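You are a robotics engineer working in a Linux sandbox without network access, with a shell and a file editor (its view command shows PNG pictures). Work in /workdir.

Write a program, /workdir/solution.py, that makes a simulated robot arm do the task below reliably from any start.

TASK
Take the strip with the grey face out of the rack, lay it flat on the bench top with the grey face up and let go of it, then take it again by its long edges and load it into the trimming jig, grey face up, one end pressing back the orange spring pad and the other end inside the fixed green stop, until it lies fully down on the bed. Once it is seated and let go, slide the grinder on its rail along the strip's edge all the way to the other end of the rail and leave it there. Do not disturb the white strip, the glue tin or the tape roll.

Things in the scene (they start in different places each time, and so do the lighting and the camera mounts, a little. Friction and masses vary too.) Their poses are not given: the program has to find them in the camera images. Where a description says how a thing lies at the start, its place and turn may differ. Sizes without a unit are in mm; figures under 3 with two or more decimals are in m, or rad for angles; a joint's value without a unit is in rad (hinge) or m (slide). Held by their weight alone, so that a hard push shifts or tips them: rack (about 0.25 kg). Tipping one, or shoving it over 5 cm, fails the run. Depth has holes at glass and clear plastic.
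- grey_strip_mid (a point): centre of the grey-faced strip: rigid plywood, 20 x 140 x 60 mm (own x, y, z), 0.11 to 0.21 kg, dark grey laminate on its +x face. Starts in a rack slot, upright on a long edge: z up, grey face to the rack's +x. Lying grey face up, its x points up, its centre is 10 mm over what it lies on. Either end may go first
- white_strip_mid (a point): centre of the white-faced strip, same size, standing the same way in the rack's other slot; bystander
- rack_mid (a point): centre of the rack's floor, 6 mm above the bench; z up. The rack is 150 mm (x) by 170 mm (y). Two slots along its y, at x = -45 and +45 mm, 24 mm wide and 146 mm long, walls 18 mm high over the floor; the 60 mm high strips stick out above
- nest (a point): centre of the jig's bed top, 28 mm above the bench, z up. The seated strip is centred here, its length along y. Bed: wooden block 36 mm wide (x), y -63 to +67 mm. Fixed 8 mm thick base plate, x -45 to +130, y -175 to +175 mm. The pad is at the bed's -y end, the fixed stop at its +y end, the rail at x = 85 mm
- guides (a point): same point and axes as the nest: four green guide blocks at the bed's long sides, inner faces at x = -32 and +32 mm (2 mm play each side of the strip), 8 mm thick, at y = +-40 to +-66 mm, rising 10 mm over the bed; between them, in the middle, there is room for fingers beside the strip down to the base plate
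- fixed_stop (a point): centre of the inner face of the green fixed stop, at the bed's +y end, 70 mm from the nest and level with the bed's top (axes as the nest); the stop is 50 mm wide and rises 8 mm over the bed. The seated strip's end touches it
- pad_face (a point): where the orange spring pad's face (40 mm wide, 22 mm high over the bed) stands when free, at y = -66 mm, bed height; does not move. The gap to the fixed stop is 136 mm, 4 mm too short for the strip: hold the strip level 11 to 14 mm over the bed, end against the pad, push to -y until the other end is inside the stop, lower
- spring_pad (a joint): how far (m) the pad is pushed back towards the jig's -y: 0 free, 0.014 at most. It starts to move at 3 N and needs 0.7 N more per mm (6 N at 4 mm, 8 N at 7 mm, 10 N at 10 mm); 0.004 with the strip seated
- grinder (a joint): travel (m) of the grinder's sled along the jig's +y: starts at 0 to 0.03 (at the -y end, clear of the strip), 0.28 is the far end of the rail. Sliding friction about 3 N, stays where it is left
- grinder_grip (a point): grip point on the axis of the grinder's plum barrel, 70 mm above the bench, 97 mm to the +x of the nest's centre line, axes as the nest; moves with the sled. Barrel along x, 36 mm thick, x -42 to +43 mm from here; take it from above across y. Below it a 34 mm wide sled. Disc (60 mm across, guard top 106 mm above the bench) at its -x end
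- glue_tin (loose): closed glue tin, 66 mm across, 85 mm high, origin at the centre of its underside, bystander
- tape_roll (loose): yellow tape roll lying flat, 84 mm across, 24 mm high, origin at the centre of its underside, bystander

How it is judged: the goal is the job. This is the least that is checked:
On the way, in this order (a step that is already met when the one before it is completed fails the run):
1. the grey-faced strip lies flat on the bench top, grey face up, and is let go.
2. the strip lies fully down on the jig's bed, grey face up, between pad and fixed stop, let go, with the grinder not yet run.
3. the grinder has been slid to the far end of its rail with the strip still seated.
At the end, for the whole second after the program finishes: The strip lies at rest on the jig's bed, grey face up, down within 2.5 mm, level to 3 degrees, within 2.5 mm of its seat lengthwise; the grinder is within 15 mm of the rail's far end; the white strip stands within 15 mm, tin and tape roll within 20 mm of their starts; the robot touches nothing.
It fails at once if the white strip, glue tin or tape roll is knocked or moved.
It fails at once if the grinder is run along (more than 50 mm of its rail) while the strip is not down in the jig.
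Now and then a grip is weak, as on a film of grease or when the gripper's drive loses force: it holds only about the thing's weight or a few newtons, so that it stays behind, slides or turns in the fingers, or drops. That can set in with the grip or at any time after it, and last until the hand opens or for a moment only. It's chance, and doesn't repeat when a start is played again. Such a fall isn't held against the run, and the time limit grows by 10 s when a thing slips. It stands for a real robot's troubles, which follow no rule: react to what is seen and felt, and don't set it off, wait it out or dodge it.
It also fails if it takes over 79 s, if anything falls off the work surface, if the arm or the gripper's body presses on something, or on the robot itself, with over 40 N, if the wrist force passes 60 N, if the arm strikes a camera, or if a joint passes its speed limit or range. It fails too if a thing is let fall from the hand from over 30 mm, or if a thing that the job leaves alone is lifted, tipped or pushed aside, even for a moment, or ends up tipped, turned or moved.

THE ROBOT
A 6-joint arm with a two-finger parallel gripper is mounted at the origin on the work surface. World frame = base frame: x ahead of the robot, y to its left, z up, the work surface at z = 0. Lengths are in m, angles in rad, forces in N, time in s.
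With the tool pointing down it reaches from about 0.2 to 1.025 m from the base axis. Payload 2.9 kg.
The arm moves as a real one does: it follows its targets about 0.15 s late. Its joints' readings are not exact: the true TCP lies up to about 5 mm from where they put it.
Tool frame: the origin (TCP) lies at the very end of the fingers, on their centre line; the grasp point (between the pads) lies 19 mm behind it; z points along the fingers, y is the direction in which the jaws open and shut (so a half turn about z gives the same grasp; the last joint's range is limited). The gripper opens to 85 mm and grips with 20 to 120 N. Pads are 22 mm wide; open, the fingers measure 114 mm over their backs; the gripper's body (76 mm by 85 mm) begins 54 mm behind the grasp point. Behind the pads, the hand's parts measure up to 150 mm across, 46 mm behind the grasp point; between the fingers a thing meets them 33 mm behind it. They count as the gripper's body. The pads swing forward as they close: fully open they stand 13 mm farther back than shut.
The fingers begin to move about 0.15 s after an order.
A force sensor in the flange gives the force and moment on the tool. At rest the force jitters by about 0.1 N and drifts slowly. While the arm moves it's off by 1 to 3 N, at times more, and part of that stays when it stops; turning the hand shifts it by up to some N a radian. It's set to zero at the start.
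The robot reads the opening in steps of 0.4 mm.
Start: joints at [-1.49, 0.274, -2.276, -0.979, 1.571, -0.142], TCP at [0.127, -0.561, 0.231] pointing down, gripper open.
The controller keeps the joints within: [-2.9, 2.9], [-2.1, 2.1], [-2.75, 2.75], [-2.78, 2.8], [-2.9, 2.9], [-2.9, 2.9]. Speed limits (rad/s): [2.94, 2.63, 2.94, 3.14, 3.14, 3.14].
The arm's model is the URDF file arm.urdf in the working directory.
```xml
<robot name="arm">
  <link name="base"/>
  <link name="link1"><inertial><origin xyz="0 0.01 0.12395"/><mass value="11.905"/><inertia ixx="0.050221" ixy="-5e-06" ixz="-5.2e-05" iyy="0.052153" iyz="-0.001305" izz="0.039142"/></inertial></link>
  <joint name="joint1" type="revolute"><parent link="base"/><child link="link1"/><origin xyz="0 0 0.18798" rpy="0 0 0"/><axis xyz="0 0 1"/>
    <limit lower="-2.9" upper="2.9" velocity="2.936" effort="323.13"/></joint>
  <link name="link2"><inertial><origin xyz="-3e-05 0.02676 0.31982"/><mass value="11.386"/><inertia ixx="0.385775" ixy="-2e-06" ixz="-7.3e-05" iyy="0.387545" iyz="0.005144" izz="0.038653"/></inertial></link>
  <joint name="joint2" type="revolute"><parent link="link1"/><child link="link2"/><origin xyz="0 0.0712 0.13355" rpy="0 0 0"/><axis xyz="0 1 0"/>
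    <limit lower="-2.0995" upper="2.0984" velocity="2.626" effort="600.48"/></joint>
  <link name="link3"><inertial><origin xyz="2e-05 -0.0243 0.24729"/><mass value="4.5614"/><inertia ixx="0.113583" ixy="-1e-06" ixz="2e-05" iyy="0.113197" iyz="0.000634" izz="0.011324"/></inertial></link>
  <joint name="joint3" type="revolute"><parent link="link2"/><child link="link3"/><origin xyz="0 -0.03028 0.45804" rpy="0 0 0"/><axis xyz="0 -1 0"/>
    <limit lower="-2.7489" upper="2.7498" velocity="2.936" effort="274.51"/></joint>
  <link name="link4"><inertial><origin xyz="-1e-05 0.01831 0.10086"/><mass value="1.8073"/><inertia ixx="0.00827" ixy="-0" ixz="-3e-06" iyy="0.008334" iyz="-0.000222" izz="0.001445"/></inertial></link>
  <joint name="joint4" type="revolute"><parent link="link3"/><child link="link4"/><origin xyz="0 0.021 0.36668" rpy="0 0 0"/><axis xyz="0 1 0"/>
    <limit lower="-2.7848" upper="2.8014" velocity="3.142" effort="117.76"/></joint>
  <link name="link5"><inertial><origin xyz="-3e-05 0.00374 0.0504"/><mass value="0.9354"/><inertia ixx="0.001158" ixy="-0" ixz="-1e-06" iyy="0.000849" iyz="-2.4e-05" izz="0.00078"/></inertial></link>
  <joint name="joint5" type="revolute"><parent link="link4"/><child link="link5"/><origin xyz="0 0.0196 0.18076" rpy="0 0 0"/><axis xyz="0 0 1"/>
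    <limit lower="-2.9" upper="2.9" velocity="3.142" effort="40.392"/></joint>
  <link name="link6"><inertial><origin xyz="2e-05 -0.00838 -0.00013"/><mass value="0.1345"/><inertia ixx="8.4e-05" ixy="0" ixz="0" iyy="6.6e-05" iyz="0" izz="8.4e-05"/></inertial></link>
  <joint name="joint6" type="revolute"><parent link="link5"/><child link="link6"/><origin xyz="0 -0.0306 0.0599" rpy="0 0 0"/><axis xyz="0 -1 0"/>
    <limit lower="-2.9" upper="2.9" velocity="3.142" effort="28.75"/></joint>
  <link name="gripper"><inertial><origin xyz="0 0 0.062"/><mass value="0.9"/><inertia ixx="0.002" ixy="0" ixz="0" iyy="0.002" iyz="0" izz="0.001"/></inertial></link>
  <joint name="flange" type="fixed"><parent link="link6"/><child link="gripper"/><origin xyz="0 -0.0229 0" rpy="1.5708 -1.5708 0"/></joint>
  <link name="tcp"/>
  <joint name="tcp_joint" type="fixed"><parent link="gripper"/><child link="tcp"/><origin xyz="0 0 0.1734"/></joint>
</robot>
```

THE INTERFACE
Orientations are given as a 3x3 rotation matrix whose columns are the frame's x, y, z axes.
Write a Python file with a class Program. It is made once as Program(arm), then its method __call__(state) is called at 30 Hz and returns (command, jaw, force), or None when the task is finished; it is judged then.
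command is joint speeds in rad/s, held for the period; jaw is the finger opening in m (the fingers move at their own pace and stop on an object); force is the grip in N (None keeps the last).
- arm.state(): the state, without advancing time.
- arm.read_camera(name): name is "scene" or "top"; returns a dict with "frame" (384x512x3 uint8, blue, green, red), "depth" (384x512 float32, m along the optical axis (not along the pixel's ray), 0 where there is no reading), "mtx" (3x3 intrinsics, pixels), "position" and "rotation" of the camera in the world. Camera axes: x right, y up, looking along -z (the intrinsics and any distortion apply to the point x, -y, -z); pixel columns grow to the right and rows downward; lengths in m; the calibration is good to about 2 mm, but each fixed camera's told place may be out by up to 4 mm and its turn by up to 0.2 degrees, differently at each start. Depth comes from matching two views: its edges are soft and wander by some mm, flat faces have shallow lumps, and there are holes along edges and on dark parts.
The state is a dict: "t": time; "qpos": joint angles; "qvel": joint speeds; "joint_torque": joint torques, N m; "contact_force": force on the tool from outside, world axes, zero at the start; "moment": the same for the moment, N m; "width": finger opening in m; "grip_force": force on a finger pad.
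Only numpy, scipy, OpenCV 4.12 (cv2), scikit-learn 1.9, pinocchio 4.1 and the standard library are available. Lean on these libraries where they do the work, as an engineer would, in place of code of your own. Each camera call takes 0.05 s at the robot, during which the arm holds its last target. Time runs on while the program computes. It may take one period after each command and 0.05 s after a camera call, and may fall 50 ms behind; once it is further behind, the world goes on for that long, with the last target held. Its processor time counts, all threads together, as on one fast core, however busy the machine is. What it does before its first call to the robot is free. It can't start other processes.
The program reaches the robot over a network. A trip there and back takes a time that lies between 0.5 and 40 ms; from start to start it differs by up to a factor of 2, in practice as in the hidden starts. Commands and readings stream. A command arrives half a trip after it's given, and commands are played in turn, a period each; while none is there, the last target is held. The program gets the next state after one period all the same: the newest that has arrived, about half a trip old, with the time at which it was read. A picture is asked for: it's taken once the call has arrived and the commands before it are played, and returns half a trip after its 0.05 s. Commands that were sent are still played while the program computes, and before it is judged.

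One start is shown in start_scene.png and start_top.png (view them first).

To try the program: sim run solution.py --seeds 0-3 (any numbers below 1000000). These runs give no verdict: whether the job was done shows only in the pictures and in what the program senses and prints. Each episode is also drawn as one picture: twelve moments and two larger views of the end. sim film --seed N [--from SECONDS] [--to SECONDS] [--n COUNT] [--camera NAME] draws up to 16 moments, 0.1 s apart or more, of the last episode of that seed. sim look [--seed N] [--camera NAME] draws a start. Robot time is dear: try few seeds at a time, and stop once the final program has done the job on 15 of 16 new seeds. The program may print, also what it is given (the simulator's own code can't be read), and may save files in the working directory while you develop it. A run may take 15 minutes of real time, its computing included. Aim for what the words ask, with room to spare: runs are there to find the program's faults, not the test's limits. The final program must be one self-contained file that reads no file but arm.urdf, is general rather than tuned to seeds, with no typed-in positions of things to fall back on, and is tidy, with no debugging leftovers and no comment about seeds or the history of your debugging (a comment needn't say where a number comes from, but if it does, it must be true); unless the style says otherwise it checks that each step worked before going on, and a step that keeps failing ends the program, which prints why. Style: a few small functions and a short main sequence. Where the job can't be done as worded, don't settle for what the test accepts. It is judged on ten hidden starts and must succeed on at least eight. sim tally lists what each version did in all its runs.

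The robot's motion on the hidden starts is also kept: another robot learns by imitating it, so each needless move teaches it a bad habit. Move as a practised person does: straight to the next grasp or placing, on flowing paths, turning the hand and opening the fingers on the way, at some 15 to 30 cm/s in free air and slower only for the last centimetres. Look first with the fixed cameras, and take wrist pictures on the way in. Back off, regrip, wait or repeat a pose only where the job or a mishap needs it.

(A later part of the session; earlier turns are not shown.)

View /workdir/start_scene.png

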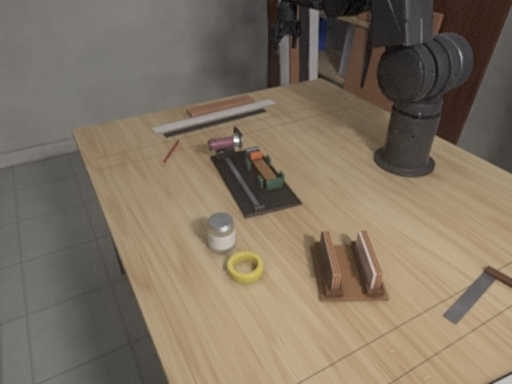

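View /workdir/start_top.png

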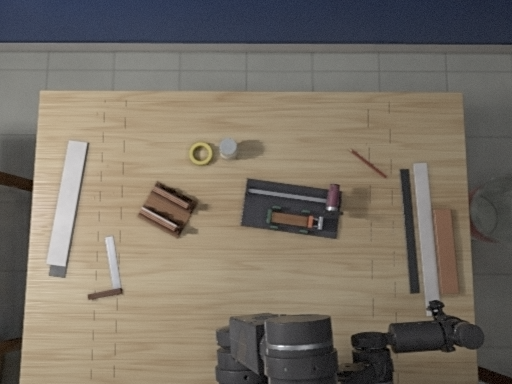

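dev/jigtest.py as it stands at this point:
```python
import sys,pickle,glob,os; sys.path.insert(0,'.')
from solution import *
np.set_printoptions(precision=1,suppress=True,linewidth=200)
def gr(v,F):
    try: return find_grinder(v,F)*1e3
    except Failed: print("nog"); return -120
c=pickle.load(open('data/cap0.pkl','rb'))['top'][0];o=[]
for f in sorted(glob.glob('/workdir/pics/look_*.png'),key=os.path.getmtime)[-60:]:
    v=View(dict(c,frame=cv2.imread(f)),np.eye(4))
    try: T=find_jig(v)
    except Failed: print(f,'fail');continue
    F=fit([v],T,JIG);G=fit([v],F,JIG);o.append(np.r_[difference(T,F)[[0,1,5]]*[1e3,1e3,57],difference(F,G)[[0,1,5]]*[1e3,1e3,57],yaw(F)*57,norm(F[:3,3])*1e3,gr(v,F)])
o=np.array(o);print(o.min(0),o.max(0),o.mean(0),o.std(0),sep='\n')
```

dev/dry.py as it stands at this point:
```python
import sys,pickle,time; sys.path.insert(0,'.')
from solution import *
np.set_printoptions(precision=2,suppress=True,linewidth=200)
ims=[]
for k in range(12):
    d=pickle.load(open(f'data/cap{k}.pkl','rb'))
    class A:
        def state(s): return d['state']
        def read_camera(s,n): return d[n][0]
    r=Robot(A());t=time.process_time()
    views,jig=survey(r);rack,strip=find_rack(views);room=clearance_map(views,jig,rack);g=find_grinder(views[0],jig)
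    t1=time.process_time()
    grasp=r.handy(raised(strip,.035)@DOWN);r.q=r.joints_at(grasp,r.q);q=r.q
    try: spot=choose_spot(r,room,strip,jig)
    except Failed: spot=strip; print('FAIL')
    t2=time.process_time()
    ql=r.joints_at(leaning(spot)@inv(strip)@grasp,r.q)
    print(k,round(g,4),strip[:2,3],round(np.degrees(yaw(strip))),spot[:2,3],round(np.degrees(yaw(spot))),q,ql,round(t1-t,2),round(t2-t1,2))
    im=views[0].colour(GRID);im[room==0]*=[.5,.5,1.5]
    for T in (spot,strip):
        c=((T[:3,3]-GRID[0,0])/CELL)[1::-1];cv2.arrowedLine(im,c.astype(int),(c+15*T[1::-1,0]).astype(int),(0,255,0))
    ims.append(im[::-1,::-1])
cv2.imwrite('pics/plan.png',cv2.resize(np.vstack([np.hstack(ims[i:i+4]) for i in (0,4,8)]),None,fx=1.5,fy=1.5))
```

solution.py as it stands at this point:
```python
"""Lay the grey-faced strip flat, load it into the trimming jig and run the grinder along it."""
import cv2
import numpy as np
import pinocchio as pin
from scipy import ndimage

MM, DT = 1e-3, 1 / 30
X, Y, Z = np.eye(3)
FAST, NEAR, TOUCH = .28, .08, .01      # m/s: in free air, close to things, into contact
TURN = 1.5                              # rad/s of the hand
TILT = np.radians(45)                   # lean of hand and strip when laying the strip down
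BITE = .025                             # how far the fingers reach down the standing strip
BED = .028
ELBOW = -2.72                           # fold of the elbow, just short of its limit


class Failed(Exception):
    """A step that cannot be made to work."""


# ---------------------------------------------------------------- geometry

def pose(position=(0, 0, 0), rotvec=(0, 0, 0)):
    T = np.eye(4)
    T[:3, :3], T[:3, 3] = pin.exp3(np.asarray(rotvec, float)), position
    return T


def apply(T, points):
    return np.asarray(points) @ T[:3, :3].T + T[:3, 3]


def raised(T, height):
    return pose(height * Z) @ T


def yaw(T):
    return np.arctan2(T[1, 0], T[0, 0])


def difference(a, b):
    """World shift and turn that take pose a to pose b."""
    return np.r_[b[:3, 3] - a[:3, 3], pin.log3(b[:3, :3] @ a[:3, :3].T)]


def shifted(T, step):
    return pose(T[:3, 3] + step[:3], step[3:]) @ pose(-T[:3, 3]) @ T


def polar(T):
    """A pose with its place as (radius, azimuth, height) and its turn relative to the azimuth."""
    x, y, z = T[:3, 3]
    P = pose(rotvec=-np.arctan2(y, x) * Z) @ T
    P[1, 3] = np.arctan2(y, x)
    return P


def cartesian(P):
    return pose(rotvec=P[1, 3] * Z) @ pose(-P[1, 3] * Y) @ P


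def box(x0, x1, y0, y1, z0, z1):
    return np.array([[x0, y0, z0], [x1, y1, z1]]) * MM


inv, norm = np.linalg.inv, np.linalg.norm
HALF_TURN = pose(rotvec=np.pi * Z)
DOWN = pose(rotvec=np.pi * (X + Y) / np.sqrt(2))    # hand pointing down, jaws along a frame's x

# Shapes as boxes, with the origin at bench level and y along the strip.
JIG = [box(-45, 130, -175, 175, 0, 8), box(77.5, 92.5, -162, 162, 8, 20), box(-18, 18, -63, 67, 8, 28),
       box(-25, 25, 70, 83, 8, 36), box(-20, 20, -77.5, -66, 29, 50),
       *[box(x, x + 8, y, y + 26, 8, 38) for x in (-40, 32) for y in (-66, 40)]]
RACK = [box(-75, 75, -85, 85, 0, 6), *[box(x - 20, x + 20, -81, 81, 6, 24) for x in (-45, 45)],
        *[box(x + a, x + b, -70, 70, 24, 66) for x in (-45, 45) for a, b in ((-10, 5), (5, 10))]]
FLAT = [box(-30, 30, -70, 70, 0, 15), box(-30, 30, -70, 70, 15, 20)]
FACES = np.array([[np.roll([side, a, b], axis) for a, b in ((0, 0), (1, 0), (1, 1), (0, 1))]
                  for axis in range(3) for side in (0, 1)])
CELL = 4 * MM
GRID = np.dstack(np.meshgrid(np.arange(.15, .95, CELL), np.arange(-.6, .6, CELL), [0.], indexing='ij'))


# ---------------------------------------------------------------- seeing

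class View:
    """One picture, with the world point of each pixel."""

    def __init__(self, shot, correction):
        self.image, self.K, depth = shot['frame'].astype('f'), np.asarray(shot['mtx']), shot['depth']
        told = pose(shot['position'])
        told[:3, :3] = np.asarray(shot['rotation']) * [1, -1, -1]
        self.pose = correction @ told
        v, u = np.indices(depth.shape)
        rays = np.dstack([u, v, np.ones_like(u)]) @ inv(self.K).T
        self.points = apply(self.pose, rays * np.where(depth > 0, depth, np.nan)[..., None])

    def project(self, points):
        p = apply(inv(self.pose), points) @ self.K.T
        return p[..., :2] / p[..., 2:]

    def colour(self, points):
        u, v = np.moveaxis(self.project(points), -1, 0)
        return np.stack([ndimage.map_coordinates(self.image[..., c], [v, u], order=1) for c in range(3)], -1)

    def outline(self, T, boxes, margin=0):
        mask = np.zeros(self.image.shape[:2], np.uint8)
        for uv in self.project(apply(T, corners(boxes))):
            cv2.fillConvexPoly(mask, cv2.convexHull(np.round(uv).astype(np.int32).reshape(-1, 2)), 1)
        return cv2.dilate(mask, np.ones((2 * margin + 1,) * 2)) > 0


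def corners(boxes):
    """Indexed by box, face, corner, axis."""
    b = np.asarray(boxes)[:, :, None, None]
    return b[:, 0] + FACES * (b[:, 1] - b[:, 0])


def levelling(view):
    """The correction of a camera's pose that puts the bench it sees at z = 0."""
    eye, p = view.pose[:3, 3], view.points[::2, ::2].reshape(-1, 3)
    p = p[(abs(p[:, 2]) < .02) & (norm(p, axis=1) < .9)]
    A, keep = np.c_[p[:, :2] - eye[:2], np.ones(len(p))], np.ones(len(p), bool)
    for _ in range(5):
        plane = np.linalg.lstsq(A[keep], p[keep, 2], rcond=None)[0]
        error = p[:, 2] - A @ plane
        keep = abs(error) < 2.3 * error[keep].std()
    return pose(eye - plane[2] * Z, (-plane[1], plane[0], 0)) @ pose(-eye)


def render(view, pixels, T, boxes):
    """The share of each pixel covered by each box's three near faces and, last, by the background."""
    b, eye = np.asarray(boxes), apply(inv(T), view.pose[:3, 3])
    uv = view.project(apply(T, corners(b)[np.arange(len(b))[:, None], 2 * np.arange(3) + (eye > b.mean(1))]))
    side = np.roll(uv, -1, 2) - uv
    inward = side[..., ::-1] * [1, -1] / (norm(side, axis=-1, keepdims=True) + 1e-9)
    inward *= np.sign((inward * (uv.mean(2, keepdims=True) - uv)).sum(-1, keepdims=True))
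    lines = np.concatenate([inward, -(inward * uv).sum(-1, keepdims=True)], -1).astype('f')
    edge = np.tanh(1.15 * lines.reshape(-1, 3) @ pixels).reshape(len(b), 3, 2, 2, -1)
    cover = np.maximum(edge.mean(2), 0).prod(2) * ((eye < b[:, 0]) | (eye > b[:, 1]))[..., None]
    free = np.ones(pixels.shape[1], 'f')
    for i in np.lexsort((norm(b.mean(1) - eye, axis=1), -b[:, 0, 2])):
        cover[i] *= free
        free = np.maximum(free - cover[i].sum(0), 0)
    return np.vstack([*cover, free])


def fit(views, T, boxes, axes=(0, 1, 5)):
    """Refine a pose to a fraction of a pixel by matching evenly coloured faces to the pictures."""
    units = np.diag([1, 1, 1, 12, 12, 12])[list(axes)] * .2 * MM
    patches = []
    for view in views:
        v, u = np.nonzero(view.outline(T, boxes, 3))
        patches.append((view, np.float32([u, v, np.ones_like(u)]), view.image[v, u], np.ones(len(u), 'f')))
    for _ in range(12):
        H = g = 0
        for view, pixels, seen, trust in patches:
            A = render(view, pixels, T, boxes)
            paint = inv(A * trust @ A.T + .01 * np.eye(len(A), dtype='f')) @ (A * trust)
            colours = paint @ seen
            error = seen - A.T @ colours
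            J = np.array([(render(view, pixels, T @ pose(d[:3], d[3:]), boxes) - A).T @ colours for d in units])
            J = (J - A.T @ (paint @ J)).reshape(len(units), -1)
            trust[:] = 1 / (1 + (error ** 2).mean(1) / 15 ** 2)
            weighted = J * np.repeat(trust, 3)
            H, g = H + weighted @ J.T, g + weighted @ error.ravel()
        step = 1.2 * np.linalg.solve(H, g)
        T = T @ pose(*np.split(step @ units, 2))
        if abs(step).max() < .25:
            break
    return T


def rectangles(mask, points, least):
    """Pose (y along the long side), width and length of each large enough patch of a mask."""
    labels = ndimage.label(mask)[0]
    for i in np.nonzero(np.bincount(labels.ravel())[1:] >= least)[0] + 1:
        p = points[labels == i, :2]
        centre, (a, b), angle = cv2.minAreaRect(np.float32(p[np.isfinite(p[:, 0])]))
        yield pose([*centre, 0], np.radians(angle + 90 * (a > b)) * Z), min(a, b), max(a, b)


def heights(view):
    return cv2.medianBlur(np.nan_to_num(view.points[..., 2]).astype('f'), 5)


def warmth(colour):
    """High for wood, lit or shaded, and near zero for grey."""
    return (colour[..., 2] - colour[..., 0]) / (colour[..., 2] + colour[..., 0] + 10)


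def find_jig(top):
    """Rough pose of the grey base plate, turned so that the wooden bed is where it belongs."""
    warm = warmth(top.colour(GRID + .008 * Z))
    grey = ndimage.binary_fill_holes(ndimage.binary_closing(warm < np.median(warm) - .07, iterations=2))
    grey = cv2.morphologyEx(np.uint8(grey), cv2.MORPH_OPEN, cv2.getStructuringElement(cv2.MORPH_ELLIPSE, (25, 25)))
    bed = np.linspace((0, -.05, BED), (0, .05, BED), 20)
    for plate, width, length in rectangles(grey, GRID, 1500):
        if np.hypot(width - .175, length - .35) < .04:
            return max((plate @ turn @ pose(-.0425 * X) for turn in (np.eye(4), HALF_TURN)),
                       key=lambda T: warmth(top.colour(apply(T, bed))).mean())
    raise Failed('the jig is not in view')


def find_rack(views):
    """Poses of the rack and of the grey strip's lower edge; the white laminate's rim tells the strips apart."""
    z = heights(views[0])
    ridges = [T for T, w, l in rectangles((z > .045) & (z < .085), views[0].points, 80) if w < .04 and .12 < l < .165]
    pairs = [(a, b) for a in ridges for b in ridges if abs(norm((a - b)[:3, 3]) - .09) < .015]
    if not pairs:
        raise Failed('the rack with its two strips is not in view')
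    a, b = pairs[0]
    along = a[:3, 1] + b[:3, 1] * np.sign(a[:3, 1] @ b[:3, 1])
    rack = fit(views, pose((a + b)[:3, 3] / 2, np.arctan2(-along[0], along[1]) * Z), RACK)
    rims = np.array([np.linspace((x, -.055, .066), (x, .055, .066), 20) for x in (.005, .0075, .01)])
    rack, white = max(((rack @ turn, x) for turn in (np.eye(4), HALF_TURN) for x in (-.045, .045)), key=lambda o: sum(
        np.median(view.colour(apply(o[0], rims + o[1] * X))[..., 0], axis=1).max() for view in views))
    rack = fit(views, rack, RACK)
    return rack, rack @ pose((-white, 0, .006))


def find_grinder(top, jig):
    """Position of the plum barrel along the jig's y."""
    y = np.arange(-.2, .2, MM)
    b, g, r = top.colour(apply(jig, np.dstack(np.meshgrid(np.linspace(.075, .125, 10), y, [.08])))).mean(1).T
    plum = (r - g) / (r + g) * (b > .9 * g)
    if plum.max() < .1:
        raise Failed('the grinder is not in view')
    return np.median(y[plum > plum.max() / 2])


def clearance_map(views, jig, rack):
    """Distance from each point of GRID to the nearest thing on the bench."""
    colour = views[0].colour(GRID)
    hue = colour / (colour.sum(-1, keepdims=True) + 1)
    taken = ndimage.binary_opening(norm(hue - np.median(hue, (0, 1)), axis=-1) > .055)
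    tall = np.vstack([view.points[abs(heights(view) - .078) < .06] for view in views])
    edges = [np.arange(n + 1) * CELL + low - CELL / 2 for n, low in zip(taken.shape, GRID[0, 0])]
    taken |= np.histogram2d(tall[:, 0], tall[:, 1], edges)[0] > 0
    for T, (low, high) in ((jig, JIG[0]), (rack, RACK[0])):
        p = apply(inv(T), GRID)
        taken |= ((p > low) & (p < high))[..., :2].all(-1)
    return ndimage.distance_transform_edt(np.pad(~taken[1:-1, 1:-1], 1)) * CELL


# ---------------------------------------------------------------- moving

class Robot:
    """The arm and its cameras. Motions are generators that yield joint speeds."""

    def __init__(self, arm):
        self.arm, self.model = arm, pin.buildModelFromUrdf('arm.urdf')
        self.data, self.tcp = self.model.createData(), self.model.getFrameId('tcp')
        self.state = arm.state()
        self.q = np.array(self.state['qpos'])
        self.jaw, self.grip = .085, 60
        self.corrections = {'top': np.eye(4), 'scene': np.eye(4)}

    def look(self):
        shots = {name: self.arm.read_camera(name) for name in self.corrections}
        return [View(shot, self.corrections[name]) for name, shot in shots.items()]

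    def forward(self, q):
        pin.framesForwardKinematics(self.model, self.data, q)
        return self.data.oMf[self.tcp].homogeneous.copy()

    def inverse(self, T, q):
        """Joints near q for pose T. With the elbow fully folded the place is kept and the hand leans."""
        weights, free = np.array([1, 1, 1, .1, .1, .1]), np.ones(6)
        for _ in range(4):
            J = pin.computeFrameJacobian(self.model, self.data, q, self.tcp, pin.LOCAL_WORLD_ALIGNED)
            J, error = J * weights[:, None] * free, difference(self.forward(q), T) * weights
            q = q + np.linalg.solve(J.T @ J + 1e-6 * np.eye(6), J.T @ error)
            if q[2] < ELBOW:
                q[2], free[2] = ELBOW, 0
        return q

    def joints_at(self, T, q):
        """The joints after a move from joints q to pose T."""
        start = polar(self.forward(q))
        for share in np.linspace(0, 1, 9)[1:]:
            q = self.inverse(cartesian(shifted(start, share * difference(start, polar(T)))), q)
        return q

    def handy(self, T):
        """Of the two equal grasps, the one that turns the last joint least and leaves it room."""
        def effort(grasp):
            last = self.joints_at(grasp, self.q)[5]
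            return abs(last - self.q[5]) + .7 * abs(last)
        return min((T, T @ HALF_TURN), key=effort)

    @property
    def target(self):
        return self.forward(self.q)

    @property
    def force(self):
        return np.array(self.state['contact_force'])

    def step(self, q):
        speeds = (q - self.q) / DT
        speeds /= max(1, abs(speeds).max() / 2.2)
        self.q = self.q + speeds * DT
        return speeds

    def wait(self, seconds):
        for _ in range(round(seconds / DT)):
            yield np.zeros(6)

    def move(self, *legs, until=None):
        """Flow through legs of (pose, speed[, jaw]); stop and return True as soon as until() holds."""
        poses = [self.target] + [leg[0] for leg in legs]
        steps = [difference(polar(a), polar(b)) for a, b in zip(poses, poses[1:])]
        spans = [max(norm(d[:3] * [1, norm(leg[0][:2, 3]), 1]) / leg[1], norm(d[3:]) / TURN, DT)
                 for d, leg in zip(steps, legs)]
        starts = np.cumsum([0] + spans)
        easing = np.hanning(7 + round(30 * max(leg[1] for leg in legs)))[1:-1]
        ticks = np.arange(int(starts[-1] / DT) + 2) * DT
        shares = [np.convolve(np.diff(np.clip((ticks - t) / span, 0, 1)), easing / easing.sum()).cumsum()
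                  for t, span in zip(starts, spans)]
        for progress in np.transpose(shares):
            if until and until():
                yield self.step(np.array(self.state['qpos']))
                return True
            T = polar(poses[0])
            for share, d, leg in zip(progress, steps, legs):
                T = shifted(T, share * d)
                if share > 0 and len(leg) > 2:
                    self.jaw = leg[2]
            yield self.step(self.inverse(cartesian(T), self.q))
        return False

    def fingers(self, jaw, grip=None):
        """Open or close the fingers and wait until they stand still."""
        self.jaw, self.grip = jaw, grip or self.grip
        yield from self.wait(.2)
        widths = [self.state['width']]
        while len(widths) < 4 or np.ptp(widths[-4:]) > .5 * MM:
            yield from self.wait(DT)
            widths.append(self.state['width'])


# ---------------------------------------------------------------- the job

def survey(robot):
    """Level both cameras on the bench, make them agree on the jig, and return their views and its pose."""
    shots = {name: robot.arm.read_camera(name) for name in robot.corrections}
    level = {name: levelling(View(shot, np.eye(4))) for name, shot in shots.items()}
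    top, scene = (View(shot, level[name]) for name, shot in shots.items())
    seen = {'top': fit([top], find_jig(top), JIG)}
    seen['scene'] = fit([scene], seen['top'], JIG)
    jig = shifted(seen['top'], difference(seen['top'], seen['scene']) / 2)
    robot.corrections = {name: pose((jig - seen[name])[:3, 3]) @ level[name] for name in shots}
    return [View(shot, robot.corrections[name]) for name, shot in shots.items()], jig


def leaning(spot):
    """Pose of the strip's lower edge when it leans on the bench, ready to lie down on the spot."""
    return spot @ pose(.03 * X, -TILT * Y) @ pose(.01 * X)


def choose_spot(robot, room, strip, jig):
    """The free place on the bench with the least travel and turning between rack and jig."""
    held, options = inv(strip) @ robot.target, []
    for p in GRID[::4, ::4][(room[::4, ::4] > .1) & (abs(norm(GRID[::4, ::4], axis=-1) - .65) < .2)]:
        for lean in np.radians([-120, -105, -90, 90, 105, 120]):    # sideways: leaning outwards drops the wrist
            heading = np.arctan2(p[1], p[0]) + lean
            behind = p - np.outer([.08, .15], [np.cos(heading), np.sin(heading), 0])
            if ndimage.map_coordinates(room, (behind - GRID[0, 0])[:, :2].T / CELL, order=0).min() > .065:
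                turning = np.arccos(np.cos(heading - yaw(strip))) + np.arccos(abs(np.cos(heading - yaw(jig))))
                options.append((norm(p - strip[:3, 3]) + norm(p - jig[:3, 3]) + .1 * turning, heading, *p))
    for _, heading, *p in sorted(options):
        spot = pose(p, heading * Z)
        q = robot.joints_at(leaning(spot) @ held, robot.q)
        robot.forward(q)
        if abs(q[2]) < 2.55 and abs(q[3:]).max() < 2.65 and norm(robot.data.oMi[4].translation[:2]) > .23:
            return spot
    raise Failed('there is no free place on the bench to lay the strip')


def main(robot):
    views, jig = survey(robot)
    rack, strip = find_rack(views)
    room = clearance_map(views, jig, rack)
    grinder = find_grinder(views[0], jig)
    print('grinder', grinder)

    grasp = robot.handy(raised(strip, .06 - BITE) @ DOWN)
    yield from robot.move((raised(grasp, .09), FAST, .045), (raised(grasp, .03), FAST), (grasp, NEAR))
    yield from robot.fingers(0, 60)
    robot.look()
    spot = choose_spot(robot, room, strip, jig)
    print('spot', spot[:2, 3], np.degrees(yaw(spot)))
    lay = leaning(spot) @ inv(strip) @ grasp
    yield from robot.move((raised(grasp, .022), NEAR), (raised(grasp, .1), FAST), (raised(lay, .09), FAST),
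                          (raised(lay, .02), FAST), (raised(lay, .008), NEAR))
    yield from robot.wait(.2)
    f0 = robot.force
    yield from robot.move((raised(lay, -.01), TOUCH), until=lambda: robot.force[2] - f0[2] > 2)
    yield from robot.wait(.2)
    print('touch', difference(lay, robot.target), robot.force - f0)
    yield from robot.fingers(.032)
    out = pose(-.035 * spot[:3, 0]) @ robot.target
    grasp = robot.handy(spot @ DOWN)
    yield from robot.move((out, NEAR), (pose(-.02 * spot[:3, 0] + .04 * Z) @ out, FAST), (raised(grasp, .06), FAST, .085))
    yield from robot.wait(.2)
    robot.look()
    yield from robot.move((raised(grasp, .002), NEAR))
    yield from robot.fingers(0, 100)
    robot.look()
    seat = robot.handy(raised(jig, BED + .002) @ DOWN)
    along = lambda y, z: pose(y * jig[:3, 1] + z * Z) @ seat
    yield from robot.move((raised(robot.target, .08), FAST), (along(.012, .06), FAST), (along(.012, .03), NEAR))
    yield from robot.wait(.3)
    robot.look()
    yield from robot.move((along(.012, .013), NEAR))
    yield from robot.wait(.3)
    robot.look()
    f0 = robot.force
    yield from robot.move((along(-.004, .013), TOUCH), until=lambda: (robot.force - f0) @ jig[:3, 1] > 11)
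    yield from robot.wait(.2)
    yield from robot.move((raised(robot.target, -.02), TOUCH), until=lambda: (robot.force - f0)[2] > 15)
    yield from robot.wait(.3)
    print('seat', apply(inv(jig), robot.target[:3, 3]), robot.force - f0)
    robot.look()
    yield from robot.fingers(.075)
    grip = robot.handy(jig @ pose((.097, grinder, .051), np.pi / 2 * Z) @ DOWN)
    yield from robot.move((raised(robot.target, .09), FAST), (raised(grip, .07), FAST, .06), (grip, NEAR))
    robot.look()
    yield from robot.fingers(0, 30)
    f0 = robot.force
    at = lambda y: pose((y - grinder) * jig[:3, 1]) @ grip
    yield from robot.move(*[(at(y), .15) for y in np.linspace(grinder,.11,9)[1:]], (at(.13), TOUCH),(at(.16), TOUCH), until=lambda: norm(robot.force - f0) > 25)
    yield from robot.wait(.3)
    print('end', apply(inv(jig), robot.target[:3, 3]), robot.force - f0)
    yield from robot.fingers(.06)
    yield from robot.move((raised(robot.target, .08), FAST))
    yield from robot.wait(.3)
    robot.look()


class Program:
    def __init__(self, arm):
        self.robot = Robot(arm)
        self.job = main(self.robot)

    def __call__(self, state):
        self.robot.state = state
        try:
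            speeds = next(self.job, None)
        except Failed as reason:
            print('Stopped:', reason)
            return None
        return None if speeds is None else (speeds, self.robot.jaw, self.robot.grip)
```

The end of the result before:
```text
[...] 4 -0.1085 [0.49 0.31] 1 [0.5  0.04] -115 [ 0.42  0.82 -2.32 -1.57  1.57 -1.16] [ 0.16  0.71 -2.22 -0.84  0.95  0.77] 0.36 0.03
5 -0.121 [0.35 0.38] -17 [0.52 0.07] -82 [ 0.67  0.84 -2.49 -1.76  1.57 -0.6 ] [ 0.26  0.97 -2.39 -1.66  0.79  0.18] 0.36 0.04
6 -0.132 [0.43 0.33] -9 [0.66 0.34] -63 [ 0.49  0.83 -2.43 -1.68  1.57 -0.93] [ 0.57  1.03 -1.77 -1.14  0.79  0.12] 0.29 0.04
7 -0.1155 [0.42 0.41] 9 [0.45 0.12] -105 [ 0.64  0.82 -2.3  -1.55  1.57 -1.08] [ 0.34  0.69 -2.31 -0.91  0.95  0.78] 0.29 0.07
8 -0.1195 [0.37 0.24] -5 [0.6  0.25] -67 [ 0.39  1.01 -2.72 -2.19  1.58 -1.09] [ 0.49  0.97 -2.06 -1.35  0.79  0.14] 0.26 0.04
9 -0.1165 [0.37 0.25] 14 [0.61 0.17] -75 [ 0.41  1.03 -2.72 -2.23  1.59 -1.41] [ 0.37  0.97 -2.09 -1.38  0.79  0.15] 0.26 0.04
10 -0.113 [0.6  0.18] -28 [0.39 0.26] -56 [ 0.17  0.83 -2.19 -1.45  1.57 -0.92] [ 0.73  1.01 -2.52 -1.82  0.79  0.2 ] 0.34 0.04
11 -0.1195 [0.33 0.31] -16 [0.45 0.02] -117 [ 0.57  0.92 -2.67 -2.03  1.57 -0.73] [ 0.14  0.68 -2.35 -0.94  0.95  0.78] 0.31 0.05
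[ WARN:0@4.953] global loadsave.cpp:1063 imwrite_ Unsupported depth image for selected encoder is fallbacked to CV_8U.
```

```bash
cd /workdir; python - <<'E'
s=open('solution.py').read()
a=s.index('        """Joints near q for');b=s.index("    def joints_at")
s=s[:a]+'''        """Joints near q for pose T. At a joint's limit the place is kept and the hand leans."""
        weights = np.array([1, 1, 1, .1, .1, .1])
        for _ in range(3):
            J = pin.computeFrameJacobian(self.model, self.data, q, self.tcp, pin.LOCAL_WORLD_ALIGNED)
            error = difference(self.forward(q), T)
            q = q + lsq_linear(J * weights[:, None], error * weights, (-LIMITS - q, LIMITS - q), 'bvls').x
        return q

'''+s[b:]
s=s.replace("ELBOW = -2.72                           # fold of the elbow, just short of its limit\n","LIMITS = np.array([2.9, 2.1, 2.75, 2.78, 2.9, 2.9]) - .03\n").replace("from scipy import ndimage\n","from scipy import ndimage\nfrom scipy.optimize import lsq_linear\n")
s=s.replace("    return (colour[..., 2] - colour[..., 0]) / (colour[..., 2] + colour[..., 0] + 10)","    return colour[..., 2] - colour[..., 0]")
s=s.replace("warm < np.median(warm) - .07, iterations=2","warm < .4 * np.median(warm), iterations=3").replace("(25, 25)","(21, 21)")
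open('solution.py','w').write(s)
E
OMP_NUM_THREADS=1 python dev/jigtest.py; OMP_NUM_THREADS=1 python dev/dry.py
```

```text
[  -2.5   -4.8   -0.8   -0.1   -0.2   -0.    -7.3  448.8 -134. ]
[   1.5    0.7    1.4    0.1    0.2    0.     9.5  591.3 -102.5]
[  -0.5   -1.4    0.1   -0.    -0.    -0.     1.6  515.1 -121.3]
[ 0.8  1.1  0.4  0.   0.1  0.   4.8 36.2  9. ]
0 -0.1195 [0.58 0.32] -14 [0.73 0.33] -66 [ 0.39  0.84 -2.09 -1.36  1.57 -0.93] [ 0.51  1.07 -1.61 -1.02  0.79  0.12] 0.35 0.04
1 -0.125 [0.56 0.41] 19 [0.42 0.18] -66 [ 0.51  0.86 -1.99 -1.28  1.57 -1.39] [ 0.55  1.03 -2.55 -1.86  0.8   0.2 ] 0.33 0.04
2 -0.116 [0.45 0.4 ] 11 [0.45 0.09] -79 [ 0.59  0.82 -2.28 -1.53  1.57 -1.17] [ 0.33  1.02 -2.54 -1.85  0.8   0.2 ] 0.3 0.06
3 -0.118 [0.56 0.24] -22 [0.71 0.26] -70 [ 0.28  0.82 -2.25 -1.5   1.57 -0.91] [ 0.44  1.04 -1.73 -1.11  0.79  0.12] 0.34 0.05
4 -0.1085 [0.49 0.31] 1 [0.5  0.04] -115 [ 0.42  0.82 -2.32 -1.57  1.57 -1.16] [ 0.16  0.71 -2.22 -0.84  0.95  0.77] 0.38 0.04
5 -0.121 [0.35 0.38] -17 [0.52 0.07] -82 [ 0.67  0.84 -2.49 -1.76  1.57 -0.6 ] [ 0.26  0.97 -2.39 -1.66  0.79  0.18] 0.35 0.05
6 -0.132 [0.43 0.33] -9 [0.66 0.34] -63 [ 0.49  0.83 -2.43 -1.68  1.57 -0.93] [ 0.57  1.03 -1.77 -1.14  0.79  0.12] 0.39 0.04
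7 -0.1155 [0.42 0.41] 9 [0.45 0.12] -105 [ 0.64  0.82 -2.3  -1.55  1.57 -1.08] [ 0.34  0.69 -2.31 -0.91  0.95  0.78] 0.27 0.11
8 -0.1195 [0.37 0.24] -5 [0.6  0.25] -67 [ 0.4   0.95 -2.7  -2.07  1.57 -1.08] [ 0.49  0.97 -2.06 -1.35  0.79  0.14] 0.27 0.05
9 -0.1165 [0.37 0.25] 14 [0.61 0.17] -75 [ 0.42  0.94 -2.68 -2.05  1.57 -1.4 ] [ 0.37  0.97 -2.09 -1.38  0.79  0.15] 0.3 0.05
10 -0.113 [0.6  0.18] -28 [0.39 0.26] -56 [ 0.17  0.83 -2.19 -1.45  1.57 -0.92] [ 0.73  1.01 -2.52 -1.82  0.79  0.2 ] 0.39 0.05
11 -0.1195 [0.33 0.31] -16 [0.45 0.02] -117 [ 0.57  0.92 -2.67 -2.03  1.57 -0.73] [ 0.14  0.68 -2.35 -0.94  0.95  0.78] 0.38 0.09
[ WARN:0@5.198] global loadsave.cpp:1063 imwrite_ Unsupported depth image for selected encoder is fallbacked to CV_8U.
```

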